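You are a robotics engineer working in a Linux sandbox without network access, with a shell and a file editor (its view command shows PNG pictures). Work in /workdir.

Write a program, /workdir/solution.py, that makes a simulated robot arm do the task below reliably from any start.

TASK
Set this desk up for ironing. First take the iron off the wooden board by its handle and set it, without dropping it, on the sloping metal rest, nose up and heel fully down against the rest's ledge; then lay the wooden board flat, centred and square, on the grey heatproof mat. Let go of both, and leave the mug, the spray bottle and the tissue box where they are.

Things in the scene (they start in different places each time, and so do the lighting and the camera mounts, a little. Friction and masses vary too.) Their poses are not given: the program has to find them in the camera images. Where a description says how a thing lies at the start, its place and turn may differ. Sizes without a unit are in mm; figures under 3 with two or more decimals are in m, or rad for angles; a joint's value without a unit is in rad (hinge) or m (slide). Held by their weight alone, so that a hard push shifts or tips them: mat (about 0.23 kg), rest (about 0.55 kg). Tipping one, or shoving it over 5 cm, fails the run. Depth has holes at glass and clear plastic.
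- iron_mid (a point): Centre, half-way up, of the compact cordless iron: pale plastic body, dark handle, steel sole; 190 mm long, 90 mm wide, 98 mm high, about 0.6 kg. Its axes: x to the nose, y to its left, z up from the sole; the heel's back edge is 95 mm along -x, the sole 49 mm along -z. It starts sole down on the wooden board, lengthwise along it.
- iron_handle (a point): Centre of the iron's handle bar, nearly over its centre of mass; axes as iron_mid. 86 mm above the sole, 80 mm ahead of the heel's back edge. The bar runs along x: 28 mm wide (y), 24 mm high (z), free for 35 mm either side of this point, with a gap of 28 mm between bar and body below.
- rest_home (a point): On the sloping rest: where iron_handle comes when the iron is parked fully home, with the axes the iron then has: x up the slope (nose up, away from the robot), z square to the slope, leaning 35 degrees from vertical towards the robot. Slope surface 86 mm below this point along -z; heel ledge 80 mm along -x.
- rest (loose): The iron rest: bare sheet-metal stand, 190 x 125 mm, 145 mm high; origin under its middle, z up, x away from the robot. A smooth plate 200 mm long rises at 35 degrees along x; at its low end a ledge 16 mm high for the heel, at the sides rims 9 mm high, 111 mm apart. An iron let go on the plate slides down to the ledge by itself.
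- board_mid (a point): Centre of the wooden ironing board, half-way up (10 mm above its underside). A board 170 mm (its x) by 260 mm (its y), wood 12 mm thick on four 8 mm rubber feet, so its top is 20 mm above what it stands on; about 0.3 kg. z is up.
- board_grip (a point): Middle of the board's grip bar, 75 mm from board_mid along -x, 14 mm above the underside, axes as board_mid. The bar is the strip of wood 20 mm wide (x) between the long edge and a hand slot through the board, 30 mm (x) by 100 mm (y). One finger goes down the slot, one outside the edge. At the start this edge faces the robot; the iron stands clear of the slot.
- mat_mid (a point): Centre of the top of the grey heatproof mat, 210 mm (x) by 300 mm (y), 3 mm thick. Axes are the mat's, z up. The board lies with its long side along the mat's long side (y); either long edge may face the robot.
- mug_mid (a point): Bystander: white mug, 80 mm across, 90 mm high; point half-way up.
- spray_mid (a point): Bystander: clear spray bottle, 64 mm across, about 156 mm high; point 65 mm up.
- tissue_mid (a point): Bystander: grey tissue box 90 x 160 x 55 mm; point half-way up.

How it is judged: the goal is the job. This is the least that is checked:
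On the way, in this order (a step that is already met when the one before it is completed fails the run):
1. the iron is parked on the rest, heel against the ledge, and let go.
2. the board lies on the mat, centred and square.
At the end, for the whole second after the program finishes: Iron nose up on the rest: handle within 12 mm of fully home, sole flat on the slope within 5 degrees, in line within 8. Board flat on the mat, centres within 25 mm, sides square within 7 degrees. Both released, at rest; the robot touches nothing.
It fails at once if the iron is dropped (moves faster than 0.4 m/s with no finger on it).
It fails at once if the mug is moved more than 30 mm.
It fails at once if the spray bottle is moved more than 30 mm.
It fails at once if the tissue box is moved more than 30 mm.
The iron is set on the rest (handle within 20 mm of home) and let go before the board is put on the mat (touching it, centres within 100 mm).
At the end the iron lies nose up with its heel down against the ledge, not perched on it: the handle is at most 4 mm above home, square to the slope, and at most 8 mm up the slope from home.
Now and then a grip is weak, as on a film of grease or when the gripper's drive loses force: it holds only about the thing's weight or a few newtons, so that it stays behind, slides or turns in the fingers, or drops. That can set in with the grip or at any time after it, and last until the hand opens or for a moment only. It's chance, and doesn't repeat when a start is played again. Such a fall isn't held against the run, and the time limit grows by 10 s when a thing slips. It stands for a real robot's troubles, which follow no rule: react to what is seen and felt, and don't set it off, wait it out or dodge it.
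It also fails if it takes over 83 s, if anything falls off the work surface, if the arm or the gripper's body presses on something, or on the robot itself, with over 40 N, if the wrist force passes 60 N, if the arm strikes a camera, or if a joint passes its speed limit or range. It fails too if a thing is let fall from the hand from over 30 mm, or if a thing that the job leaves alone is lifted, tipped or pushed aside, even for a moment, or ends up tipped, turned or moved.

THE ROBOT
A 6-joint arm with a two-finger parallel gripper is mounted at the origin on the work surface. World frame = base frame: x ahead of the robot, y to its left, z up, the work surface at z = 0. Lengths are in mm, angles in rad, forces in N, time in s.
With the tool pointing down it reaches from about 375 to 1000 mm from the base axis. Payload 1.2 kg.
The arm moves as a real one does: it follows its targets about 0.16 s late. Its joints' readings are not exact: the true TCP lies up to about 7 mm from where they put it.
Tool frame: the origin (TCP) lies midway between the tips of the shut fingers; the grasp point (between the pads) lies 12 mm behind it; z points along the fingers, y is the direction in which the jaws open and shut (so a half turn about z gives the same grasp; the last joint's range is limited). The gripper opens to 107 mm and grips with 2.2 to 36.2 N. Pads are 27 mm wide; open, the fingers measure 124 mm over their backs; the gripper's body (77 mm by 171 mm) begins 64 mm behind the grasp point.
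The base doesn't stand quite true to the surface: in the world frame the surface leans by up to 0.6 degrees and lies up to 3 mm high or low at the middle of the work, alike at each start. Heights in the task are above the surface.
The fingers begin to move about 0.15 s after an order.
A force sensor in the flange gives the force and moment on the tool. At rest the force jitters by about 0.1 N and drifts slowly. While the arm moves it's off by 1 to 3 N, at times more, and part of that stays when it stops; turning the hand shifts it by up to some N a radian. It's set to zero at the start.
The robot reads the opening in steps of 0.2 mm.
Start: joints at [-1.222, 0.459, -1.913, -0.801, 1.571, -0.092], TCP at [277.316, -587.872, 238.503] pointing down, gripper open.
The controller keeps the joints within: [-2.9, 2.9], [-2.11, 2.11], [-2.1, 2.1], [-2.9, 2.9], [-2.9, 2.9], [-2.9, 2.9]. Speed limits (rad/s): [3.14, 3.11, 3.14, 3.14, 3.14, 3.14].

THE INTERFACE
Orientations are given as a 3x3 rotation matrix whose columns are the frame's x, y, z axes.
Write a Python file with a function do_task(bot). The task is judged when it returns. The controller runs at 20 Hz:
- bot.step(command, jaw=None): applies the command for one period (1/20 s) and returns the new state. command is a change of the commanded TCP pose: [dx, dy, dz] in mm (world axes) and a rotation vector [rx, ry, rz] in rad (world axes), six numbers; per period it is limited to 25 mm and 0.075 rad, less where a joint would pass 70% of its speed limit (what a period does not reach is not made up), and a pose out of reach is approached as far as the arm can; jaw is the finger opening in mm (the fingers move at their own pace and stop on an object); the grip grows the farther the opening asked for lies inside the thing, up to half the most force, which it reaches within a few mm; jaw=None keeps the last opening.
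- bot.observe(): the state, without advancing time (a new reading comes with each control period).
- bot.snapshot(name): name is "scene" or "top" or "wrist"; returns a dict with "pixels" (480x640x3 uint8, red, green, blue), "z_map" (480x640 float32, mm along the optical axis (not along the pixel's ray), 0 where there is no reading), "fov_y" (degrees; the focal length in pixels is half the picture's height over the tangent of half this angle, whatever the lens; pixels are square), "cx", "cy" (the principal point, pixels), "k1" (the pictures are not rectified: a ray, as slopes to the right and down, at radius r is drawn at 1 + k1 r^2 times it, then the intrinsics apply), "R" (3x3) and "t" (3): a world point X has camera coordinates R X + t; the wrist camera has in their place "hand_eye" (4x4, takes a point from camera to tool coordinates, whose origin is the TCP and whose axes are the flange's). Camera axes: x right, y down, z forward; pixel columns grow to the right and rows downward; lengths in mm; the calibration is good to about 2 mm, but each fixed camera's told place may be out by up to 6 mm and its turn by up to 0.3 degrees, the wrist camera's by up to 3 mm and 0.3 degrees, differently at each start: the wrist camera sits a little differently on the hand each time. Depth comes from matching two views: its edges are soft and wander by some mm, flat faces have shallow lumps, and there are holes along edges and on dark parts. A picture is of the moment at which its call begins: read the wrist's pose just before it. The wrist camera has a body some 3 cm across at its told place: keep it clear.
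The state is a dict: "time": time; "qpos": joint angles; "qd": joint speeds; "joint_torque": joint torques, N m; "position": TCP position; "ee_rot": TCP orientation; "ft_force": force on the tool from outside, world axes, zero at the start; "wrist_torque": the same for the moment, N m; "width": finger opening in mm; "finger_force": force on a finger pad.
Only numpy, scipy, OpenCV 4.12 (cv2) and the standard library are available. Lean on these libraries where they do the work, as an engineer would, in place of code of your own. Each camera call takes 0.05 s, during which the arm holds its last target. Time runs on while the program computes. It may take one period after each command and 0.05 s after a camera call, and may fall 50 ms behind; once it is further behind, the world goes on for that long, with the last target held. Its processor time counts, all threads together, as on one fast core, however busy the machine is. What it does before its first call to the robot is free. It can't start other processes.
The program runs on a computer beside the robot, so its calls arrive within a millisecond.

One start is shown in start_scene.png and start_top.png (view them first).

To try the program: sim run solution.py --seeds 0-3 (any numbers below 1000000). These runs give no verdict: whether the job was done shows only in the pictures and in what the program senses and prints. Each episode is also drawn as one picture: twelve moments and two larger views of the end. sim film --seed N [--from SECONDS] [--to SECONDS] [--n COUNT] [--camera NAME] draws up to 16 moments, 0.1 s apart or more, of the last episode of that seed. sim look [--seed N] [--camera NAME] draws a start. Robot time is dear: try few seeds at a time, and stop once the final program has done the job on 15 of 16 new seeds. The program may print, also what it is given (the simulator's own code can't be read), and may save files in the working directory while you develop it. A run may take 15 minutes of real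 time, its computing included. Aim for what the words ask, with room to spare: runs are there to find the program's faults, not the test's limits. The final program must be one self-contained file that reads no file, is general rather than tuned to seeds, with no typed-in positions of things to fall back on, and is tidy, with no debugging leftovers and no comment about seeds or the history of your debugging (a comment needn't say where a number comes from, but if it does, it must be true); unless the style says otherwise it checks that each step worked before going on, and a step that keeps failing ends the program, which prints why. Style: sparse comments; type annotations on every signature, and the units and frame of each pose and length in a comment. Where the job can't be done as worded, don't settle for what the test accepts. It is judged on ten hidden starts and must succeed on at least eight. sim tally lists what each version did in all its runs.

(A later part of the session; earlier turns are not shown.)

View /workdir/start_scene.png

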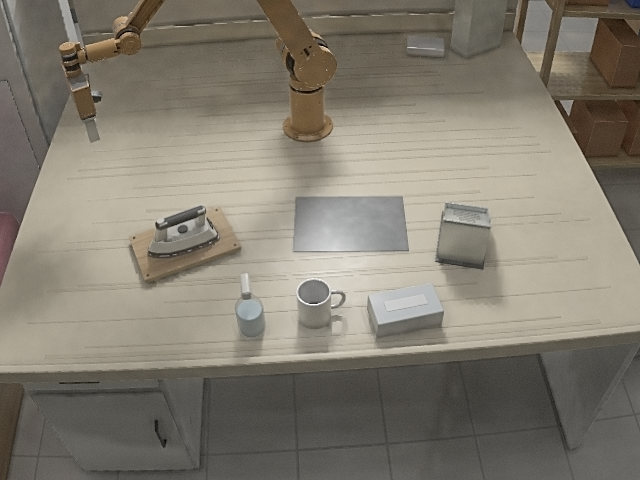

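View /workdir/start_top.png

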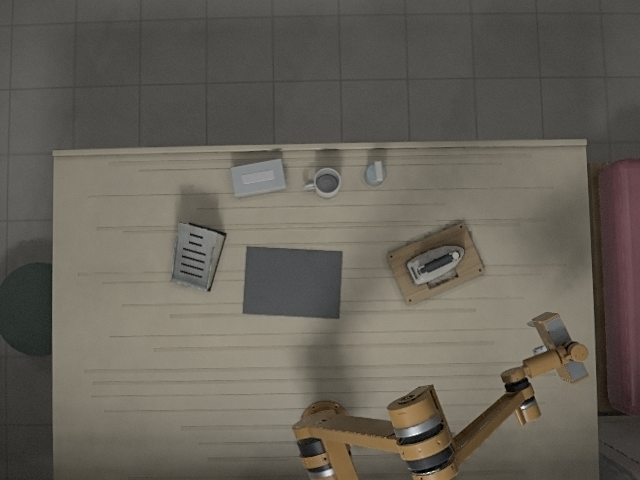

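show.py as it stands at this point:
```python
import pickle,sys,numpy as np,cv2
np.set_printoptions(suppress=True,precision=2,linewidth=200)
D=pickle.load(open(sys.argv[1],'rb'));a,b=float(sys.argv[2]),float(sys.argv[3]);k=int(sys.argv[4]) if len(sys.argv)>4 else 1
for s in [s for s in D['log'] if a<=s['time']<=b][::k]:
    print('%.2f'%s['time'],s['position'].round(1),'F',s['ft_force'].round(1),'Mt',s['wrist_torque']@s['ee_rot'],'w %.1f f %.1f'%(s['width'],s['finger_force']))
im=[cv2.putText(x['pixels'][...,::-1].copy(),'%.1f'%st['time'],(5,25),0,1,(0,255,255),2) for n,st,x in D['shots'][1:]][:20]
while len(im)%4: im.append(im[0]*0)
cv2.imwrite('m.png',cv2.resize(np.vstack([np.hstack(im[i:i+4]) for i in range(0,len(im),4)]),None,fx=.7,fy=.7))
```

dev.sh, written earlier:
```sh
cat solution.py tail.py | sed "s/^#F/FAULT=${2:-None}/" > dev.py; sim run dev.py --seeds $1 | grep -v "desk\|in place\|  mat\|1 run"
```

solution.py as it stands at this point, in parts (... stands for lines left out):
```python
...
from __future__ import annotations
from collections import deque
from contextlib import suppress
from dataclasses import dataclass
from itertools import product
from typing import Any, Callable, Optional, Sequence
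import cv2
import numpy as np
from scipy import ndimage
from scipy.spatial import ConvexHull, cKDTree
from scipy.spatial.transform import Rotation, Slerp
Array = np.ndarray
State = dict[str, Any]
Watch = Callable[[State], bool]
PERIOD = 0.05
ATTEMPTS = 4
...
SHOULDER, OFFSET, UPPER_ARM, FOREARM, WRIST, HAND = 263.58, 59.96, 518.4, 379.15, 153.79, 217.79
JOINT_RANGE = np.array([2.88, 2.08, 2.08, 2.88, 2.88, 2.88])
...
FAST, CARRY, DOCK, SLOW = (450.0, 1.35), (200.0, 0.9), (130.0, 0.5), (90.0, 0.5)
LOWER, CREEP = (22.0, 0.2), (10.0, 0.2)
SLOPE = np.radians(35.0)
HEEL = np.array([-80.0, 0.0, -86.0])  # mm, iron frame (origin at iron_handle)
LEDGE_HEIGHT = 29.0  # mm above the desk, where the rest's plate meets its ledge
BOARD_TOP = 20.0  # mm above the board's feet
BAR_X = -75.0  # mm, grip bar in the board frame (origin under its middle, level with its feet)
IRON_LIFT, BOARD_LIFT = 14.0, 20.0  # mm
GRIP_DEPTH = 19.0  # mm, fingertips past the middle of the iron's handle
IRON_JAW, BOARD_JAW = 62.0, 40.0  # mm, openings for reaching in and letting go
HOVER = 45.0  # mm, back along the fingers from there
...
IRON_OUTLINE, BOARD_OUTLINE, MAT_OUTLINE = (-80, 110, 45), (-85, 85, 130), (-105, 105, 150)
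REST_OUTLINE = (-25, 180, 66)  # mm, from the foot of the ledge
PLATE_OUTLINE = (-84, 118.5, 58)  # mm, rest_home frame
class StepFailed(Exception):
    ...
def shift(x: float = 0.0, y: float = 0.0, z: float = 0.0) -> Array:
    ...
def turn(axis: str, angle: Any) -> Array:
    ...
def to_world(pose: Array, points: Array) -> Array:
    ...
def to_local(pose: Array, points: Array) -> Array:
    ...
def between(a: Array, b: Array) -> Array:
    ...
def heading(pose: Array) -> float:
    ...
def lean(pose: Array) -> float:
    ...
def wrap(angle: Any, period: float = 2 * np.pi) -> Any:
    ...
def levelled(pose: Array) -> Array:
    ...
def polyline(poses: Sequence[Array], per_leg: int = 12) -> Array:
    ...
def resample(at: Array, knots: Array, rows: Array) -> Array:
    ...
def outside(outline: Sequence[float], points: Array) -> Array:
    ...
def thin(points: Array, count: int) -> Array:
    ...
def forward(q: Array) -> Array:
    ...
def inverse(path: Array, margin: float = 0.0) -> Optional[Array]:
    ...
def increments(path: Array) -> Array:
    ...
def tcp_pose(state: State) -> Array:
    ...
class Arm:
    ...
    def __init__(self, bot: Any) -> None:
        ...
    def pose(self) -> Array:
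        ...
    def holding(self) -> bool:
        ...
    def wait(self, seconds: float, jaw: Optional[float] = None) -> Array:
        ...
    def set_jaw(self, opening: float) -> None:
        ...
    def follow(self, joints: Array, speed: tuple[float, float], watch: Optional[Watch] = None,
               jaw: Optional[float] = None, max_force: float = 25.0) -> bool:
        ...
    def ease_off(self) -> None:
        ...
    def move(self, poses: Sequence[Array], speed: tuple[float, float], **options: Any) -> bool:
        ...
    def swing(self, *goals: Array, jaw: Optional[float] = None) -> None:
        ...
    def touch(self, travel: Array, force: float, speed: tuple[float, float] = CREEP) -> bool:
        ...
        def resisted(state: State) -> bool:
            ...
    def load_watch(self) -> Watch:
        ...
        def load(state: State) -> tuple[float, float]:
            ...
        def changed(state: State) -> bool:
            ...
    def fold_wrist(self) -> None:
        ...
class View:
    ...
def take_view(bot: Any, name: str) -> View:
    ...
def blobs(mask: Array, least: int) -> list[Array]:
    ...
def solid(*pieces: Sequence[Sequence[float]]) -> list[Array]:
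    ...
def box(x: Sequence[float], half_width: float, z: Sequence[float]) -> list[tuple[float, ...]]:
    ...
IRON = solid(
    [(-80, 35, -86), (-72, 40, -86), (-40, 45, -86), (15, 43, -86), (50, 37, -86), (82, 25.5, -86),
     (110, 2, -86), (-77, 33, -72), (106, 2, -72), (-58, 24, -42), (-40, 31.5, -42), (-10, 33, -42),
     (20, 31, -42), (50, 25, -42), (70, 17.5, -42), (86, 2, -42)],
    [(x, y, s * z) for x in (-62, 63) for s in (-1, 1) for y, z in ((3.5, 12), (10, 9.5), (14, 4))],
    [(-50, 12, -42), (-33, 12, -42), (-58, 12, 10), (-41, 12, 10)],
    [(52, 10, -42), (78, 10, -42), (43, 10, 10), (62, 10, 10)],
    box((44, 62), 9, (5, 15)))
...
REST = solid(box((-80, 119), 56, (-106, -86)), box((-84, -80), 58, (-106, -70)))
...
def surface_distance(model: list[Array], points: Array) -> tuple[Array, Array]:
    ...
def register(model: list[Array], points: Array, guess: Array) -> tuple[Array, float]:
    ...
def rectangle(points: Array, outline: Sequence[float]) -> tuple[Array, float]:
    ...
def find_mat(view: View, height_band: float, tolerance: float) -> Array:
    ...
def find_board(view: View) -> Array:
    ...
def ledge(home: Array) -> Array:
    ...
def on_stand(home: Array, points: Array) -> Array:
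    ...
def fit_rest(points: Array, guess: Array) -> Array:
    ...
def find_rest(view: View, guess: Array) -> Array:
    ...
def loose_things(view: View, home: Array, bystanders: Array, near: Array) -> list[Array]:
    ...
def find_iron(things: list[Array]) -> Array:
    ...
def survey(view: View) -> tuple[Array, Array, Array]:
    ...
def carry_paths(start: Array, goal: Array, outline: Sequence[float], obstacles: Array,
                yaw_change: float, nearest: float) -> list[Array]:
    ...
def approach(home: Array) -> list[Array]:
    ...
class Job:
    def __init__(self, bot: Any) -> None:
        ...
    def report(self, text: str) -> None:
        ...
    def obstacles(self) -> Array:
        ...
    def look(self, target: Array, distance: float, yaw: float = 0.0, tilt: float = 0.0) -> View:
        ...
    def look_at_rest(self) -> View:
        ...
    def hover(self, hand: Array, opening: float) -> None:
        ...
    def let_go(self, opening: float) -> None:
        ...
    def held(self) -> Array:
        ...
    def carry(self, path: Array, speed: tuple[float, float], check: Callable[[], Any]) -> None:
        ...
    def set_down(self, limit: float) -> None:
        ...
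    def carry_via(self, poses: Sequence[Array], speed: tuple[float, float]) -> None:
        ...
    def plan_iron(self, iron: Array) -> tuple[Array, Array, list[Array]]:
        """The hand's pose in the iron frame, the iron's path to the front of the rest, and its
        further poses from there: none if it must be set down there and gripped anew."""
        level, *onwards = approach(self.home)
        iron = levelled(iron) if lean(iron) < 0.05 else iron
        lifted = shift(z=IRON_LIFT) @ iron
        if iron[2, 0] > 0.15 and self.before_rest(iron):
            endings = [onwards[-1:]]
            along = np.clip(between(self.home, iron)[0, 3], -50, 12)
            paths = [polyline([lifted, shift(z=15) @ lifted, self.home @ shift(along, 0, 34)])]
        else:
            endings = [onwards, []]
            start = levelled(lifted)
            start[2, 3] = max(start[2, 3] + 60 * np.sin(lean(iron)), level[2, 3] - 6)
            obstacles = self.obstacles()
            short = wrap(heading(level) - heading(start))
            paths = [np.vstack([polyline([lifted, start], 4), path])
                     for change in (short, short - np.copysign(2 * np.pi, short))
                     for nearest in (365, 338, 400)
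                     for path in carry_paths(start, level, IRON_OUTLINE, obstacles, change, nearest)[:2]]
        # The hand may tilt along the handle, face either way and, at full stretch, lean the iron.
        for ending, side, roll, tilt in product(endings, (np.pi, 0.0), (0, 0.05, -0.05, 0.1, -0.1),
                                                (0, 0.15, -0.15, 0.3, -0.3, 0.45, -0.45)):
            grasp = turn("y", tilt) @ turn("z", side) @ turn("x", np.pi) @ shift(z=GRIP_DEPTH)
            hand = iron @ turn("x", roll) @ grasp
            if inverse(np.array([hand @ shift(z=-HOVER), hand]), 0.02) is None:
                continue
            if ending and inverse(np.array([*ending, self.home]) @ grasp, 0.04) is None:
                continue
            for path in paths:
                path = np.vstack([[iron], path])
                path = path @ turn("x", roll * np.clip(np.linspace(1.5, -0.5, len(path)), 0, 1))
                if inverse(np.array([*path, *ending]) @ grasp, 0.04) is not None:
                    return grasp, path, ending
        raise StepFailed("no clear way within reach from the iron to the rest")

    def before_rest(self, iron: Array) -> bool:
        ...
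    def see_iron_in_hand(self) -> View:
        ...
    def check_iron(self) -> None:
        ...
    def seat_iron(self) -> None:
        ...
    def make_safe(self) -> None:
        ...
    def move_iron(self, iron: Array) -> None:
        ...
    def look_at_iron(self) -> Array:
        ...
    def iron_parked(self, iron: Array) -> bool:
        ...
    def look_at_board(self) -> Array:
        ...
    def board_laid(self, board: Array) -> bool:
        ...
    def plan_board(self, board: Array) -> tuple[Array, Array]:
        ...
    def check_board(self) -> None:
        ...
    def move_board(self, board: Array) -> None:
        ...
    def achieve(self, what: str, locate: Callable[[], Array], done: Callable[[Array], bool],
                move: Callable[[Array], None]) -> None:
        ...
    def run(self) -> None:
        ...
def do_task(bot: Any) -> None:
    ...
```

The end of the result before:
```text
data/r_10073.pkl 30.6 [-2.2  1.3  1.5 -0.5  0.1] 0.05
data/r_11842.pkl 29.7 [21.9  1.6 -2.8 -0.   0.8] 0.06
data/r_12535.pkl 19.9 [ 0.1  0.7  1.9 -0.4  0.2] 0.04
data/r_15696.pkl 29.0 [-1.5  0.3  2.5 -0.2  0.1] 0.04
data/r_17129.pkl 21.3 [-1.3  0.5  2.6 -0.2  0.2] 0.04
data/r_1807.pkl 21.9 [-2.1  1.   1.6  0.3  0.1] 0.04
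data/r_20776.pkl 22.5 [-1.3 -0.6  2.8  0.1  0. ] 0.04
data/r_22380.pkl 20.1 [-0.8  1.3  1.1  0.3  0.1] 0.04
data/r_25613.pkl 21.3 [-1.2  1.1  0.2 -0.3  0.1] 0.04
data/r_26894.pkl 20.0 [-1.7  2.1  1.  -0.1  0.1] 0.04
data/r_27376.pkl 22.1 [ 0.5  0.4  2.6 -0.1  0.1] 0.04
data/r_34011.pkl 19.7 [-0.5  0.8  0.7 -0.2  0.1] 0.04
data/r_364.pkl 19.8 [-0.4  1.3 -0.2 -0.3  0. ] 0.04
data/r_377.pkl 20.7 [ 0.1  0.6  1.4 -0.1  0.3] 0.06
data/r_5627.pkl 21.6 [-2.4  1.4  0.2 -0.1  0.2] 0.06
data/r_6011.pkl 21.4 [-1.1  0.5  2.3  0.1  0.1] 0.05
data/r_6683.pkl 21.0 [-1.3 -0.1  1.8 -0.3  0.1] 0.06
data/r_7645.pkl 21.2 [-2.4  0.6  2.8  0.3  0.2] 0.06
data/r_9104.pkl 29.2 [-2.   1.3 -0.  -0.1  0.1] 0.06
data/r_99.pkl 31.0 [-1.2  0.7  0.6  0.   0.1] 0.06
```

```bash
cd /workdir; sed -i 's/<.45 else/<DUR else/; s/^FAULT=None/FAULT=None; DUR=.45/' tail.py
sh dev.sh 19 "(1,lambda s,t:s['ee_rot'][2,2]>-.87 and t>6.5);DUR=.25"; sh dev.sh 21 "(1,lambda s,t:s['ee_rot'][2,2]>-.96 and t>4.5);DUR=.08"; sh dev.sh 22 "(1,lambda s,t:s['position'][2]>145 and t>5);DUR=.3"
cat solution.py tail.py | sed 's/product(endings, (np.pi, 0.0), (0, 0.05, -0.05, 0.1, -0.1)/product(endings, (0.0, np.pi), (0.1, -0.1, 0)/' > dev.py; sim run dev.py --seeds 23
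```

```text
seed 19: ran (61.97 s, 0.57 s of it while the program computed)
  peaks (forces smoothed over 0.04 s; joint_speed as a share of its limit): {'wrist_N': 7.21, 'joint_speed': 0.43}
  printed:
      7.8 s  iron from home: 87.8 mm up the slope, 635.6 aside, -107.9 above, tilted 36.0 deg, turned -103.1 deg
    loosened 18.8667
     24.7 s  the iron is sliding out of the fingers
     27.3 s  the iron is not to be seen with its handle up
     28.3 s  iron from home: -179.8 mm up the slope, -0.0 aside, 51.2 above, tilted 35.1 deg, turned -0.5 deg
     43.3 s  iron from home: 1.7 mm up the slope, -6.4 aside, -0.1 above, tilted 0.7 deg, turned -0.2 deg
     46.2 s  board from the mat's centre: 334.7 mm, turned -10.8 deg
     60.5 s  board from the mat's centre: 2.2 mm, turned -0.2 deg
    data/r_11842.pkl
seed 19 drawn, picture: /workdir/pics/film_41_19.png
seed 21: ran (47.26 s, 0.46 s of it while the program computed)
  peaks (forces smoothed over 0.04 s; joint_speed as a share of its limit): {'wrist_N': 7.23, 'joint_speed': 0.43}
  printed:
      8.2 s  iron from home: 38.1 mm up the slope, 751.5 aside, -72.2 above, tilted 35.7 deg, turned -108.3 deg
    loosened 18.3833
     27.9 s  iron from home: 2.0 mm up the slope, 0.7 aside, -0.3 above, tilted 0.8 deg, turned -0.2 deg
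     31.2 s  board from the mat's centre: 427.4 mm, turned 4.9 deg
     45.8 s  board from the mat's centre: 1.9 mm, turned -0.2 deg
    data/r_2327.pkl
seed 21 drawn, picture: /workdir/pics/film_42_21.png
seed 22: ran (56.35 s, 0.5 s of it while the program computed)
  peaks (forces smoothed over 0.04 s; joint_speed as a share of its limit): {'wrist_N': 6.97, 'joint_speed': 0.45}
  printed:
      7.9 s  iron from home: -72.3 mm up the slope, 747.4 aside, 3.1 above, tilted 35.6 deg, turned -63.4 deg
     22.6 s  the iron slid or turned in the fingers
     23.5 s  iron from home: -180.2 mm up the slope, -0.4 aside, 52.5 above, tilted 35.0 deg, turned -0.2 deg
     37.6 s  iron from home: 2.5 mm up the slope, -0.0 aside, 0.3 above, tilted 0.5 deg, turned -0.6 deg
     40.8 s  board from the mat's centre: 400.8 mm, turned 2.0 deg
     54.9 s  board from the mat's centre: 2.1 mm, turned -0.1 deg
    data/r_14763.pkl
seed 22 drawn, picture: /workdir/pics/film_43_22.png
seed 23: ran (51.58 s, 0.53 s of it while the program computed)
  peaks (forces smoothed over 0.04 s; joint_speed as a share of its limit): {'wrist_N': 7.33, 'joint_speed': 0.43}
  printed:
      9.4 s  iron from home: 100.0 mm up the slope, -801.2 aside, -121.2 above, tilted 36.4 deg, turned -88.6 deg
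     32.0 s  iron from home: 1.5 mm up the slope, -2.2 aside, 0.1 above, tilted 0.8 deg, turned 0.0 deg
     32.0 s  the iron is in place
     35.3 s  board from the mat's centre: 450.0 mm, turned 1.7 deg
     50.2 s  board from the mat's centre: 3.6 mm, turned -0.2 deg
     50.2 s  the board is in place
    data/r_17436.pkl
seed 23 drawn, picture: /workdir/pics/film_44_23.png
1 run
```

```bash
cd /workdir; python3 show.py data/r_11842.pkl 18.7 24 3;python3 show.py data/r_11842.pkl 35 41 3
```

View /workdir/m.png

View /workdir/pics/film_44_23.png

```text
18.72 [ 346.1 -346.5  120.6] F [-1.1 -1.8 -6.5] Mt [-0.01  1.06  0.03] w 28.0 f 18.1
18.87 [ 365.4 -347.1  122.3] F [-0.3 -0.4 -6.7] Mt [-0.    1.15  0.02] w 28.0 f 18.1
19.02 [ 384.3 -347.8  124.8] F [ 1.  -1.1 -7. ] Mt [-0.01  1.24  0.02] w 27.8 f 18.1
19.17 [ 402.8 -348.4  130.3] F [-0.6 -1.5 -0.9] Mt [0.01 0.4  0.02] w 28.2 f 0.0
19.32 [ 411.7 -348.6  134.5] F [-2.5  0.4 -4.5] Mt [0.05 1.28 0.01] w 27.2 f 18.0
19.52 [ 413.6 -349.1  135.1] F [ 0.1 -1.5 -6.9] Mt [0.04 1.09 0.01] w 27.4 f 17.9
19.67 [ 413.6 -349.1  135.1] F [-0.7 -1.2 -7.2] Mt [-0.01  1.13  0.02] w 27.4 f 18.0
19.82 [ 413.1 -349.   135.3] F [ 0.3 -2.  -6.9] Mt [-0.    1.02  0.03] w 27.4 f 17.9
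19.97 [ 403.9 -348.5  137.4] F [ 1.8 -1.2 -5.9] Mt [-0.02  0.98  0.02] w 27.4 f 17.9
20.12 [ 382.3 -348.2  143. ] F [ 1.5 -0.6 -7.8] Mt [-0.    1.02  0.02] w 27.4 f 17.9
20.27 [ 355.6 -348.   149. ] F [ 0.7 -1.3 -6.7] Mt [0.   1.06 0.02] w 27.4 f 17.9
20.42 [ 335.6 -347.2  148.8] F [ 0.3 -0.4 -4.8] Mt [ 0.03  0.88 -0.01] w 27.4 f 17.9
20.57 [ 323.3 -346.6  141.8] F [-0.1 -0.4 -6.8] Mt [0.03 0.71 0.01] w 27.4 f 17.9
20.72 [ 316.4 -345.6  132.9] F [ 0.  -1.6 -7.2] Mt [-0.    0.4   0.01] w 27.4 f 17.9
20.87 [ 312.6 -345.2  128.2] F [ 0.  -0.8 -6.2] Mt [-0.01  0.31  0.02] w 27.4 f 17.9
21.02 [ 311.5 -345.3  127.2] F [ 0.6 -1.7 -6.6] Mt [0.01 0.2  0.01] w 27.4 f 17.9
21.17 [ 311.3 -345.4  127.2] F [ 0.4 -1.4 -6.7] Mt [0.01 0.24 0.01] w 27.4 f 17.9
21.32 [ 311.4 -345.3  126.9] F [ 0.6 -1.5 -6.6] Mt [0.01 0.19 0.01] w 27.4 f 18.1
21.47 [ 311.4 -345.1  126.3] F [ 0.8 -1.7 -6.4] Mt [-0.04  0.18  0.03] w 27.4 f 18.1
21.62 [ 311.7 -345.6  123.4] F [ 0.3 -1.4 -6.9] Mt [0.01 0.16 0.02] w 27.4 f 18.1
21.77 [ 311.5 -345.3  119.9] F [ 0.4 -1.5 -6.9] Mt [-0.01  0.21  0.01] w 27.4 f 18.1
21.92 [ 311.5 -345.2  116.6] F [ 0.9 -2.  -6.5] Mt [-0.    0.19  0.02] w 27.4 f 18.1
22.07 [ 311.5 -345.2  113.3] F [ 0.1 -2.  -6.3] Mt [-0.    0.18  0.02] w 27.4 f 18.1
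22.22 [ 311.5 -345.2  110. ] F [ 0.7 -1.4 -6.8] Mt [-0.01  0.19  0.02] w 27.4 f 18.1
22.37 [ 311.5 -345.2  106.7] F [ 0.6 -1.8 -6.2] Mt [-0.    0.18  0.02] w 27.4 f 18.1
22.52 [ 311.5 -345.2  103.4] F [ 0.3 -1.2 -6.9] Mt [-0.    0.18  0.02] w 27.4 f 18.1
22.67 [ 311.5 -345.2  100.2] F [ 0.3 -1.4 -5.4] Mt [0.03 0.19 0.01] w 27.4 f 17.9
22.82 [ 311.4 -345.2   97. ] F [ 1.  -0.4 -4.7] Mt [0.02 0.21 0.  ] w 27.4 f 17.9
22.97 [ 311.4 -345.1   94.1] F [ 1.  -0.8 -4.3] Mt [ 0.04  0.29 -0.  ] w 27.2 f 18.0
23.12 [ 311.  -344.6   95.1] F [ 0.8 -1.4  0.4] Mt [-0.02  0.16  0.02] w 31.9 f 0.0
23.27 [ 311.3 -345.    96.2] F [ 0.2 -1.8 -0.1] Mt [-0.02  0.15  0.02] w 57.8 f 0.0
23.42 [ 311.4 -345.1   96.2] F [ 0.3 -1.5 -0.4] Mt [-0.01  0.15  0.02] w 61.8 f 0.0
23.57 [ 311.4 -345.1   96.2] F [ 0.3 -1.4 -0.5] Mt [-0.02  0.15  0.02] w 62.1 f 0.0
23.72 [ 311.2 -345.    98.3] F [ 0.5 -1.  -0.6] Mt [-0.01  0.15  0.02] w 62.1 f 0.0
23.87 [ 308.7 -345.   111.5] F [ 0.  -1.7 -1.7] Mt [-0.02  0.15  0.01] w 62.1 f 0.0
35.02 [ 437.9 -349.7  151.1] F [ 0.9 -1.3 -6.1] Mt [-0.02  1.26  0.02] w 27.8 f 18.1
35.17 [ 447.1 -349.8  157.5] F [ 0.4 -0.9 -6. ] Mt [-0.02  1.25  0.02] w 27.8 f 18.1
35.32 [ 449.7 -349.9  159.3] F [ 0.4 -1.  -7. ] Mt [-0.02  1.32  0.02] w 27.8 f 18.1
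35.47 [ 449.8 -350.1  159.5] F [-0.2 -1.5 -6.8] Mt [-0.03  1.34  0.02] w 27.8 f 18.1
35.73 [ 450.3 -350.2  160.3] F [ 0.1 -1.6 -6.1] Mt [-0.02  1.36  0.02] w 27.8 f 18.1
35.88 [ 452.2 -351.9  161.5] F [ 0.1 -1.5 -6.4] Mt [-0.01  1.33  0.02] w 27.8 f 18.1
36.03 [ 455.1 -356.9  160.5] F [ 0.3 -0.9 -5.8] Mt [0.12 1.33 0.02] w 27.8 f 18.1
36.18 [ 459.4 -361.5  156.1] F [ 0.4 -1.9 -7.1] Mt [0.26 1.33 0.02] w 27.8 f 18.1
36.33 [ 461.8 -361.9  152.4] F [ 0.  -1.2 -6.9] Mt [0.24 1.37 0.03] w 27.8 f 18.1
36.53 [ 462.4 -361.9  153.3] F [-0.4 -1.3 -6.8] Mt [0.25 1.34 0.03] w 27.8 f 18.1
36.68 [ 462.8 -362.2  153.4] F [-0.2 -1.4 -6.5] Mt [0.26 1.33 0.03] w 27.8 f 18.1
36.83 [ 464.2 -361.9  151. ] F [ 0.2 -1.1 -6.4] Mt [0.25 1.34 0.03] w 27.8 f 18.1
36.98 [ 465.7 -361.3  147.8] F [-0.2 -1.1 -6.5] Mt [0.26 1.35 0.03] w 27.8 f 18.1
37.13 [ 466.2 -361.1  147.2] F [ 0.2 -1.7 -6.3] Mt [0.26 1.33 0.03] w 27.8 f 18.1
37.33 [ 466.2 -361.2  147.2] F [ 0.1 -1.5 -6.6] Mt [0.25 1.35 0.03] w 27.8 f 18.1
37.48 [ 466.5 -361.5  146.2] F [ 0.1 -1.8 -5.9] Mt [0.27 1.32 0.02] w 27.8 f 18.1
37.63 [ 466.2 -360.9  143.8] F [ 0.4 -1.7 -6.6] Mt [0.25 1.34 0.03] w 27.8 f 18.1
37.78 [ 466.  -360.7  142.3] F [ 0.1 -1.3 -6.5] Mt [0.25 1.36 0.03] w 27.8 f 18.1
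37.93 [ 466.  -360.7  142.2] F [ 0.2 -1.1 -6.1] Mt [0.26 1.34 0.03] w 27.8 f 18.1
38.08 [ 466.  -360.7  142.1] F [ 0.2 -1.5 -6.4] Mt [0.25 1.34 0.02] w 27.8 f 18.1
38.23 [ 466.3 -360.5  141.7] F [-0.2 -1.3 -6.3] Mt [0.26 1.33 0.03] w 27.8 f 18.1
38.38 [ 466.9 -360.   140.4] F [-0.3 -1.1 -6.6] Mt [0.26 1.36 0.03] w 27.8 f 18.1
38.53 [ 467.8 -360.   139.1] F [ 0.3 -1.  -6.2] Mt [0.26 1.34 0.02] w 27.8 f 18.1
38.68 [ 468.7 -359.9  138. ] F [-0.3 -1.1 -6.6] Mt [0.26 1.34 0.03] w 27.8 f 18.1
38.83 [ 469.6 -359.7  136.8] F [-0.2 -1.2 -6.3] Mt [0.26 1.33 0.03] w 27.8 f 18.1
38.98 [ 470.5 -359.6  135.6] F [-0.6 -1.4 -6.1] Mt [0.26 1.33 0.03] w 27.8 f 18.1
39.13 [ 471.3 -359.4  134.4] F [ 0.4 -1.8 -6.5] Mt [0.26 1.34 0.03] w 27.8 f 18.1
39.28 [ 471.9 -359.3  133.8] F [-1.  -1.4 -2.8] Mt [0.27 1.26 0.01] w 27.8 f 18.1
39.43 [ 471.9 -359.3  133.8] F [-0.6 -1.6 -4.8] Mt [0.28 1.3  0.03] w 27.8 f 18.1
39.58 [ 471.7 -359.2  133.8] F [ 0.1 -1.5 -6.2] Mt [0.26 1.33 0.03] w 27.8 f 18.1
39.73 [ 471.5 -359.3  133.9] F [ 0.  -1.4 -6.2] Mt [0.26 1.35 0.02] w 27.8 f 18.1
39.88 [ 471.3 -359.5  134.3] F [ 0.3 -1.3 -6.5] Mt [0.26 1.34 0.04] w 27.8 f 18.1
40.03 [ 471.3 -359.6  134.6] F [ 0.1 -1.1 -6.8] Mt [0.26 1.33 0.04] w 27.8 f 18.1
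40.18 [ 470.7 -359.5  134.5] F [ 0.1 -1.6 -6.6] Mt [0.25 1.34 0.02] w 27.8 f 18.1
40.33 [ 469.5 -359.5  133.7] F [ 0.3 -1.6 -6.4] Mt [0.25 1.35 0.03] w 27.8 f 18.1
40.48 [ 468.5 -359.4  133.1] F [ 1.5 -1.4 -5.6] Mt [ 0.26  1.02 -0.01] w 27.8 f 18.1
40.63 [ 467.6 -359.4  132.6] F [ 0.4 -1.1 -5.7] Mt [0.18 1.08 0.01] w 27.8 f 18.1
40.78 [ 468.1 -359.   133.5] F [ 0.3  0.1 -1.3] Mt [-0.15  0.48  0.02] w 32.5 f 0.8
40.93 [ 468.3 -359.6  133.8] F [ 0.9 -0.7 -0. ] Mt [0.07 0.4  0.02] w 58.0 f 0.0
```

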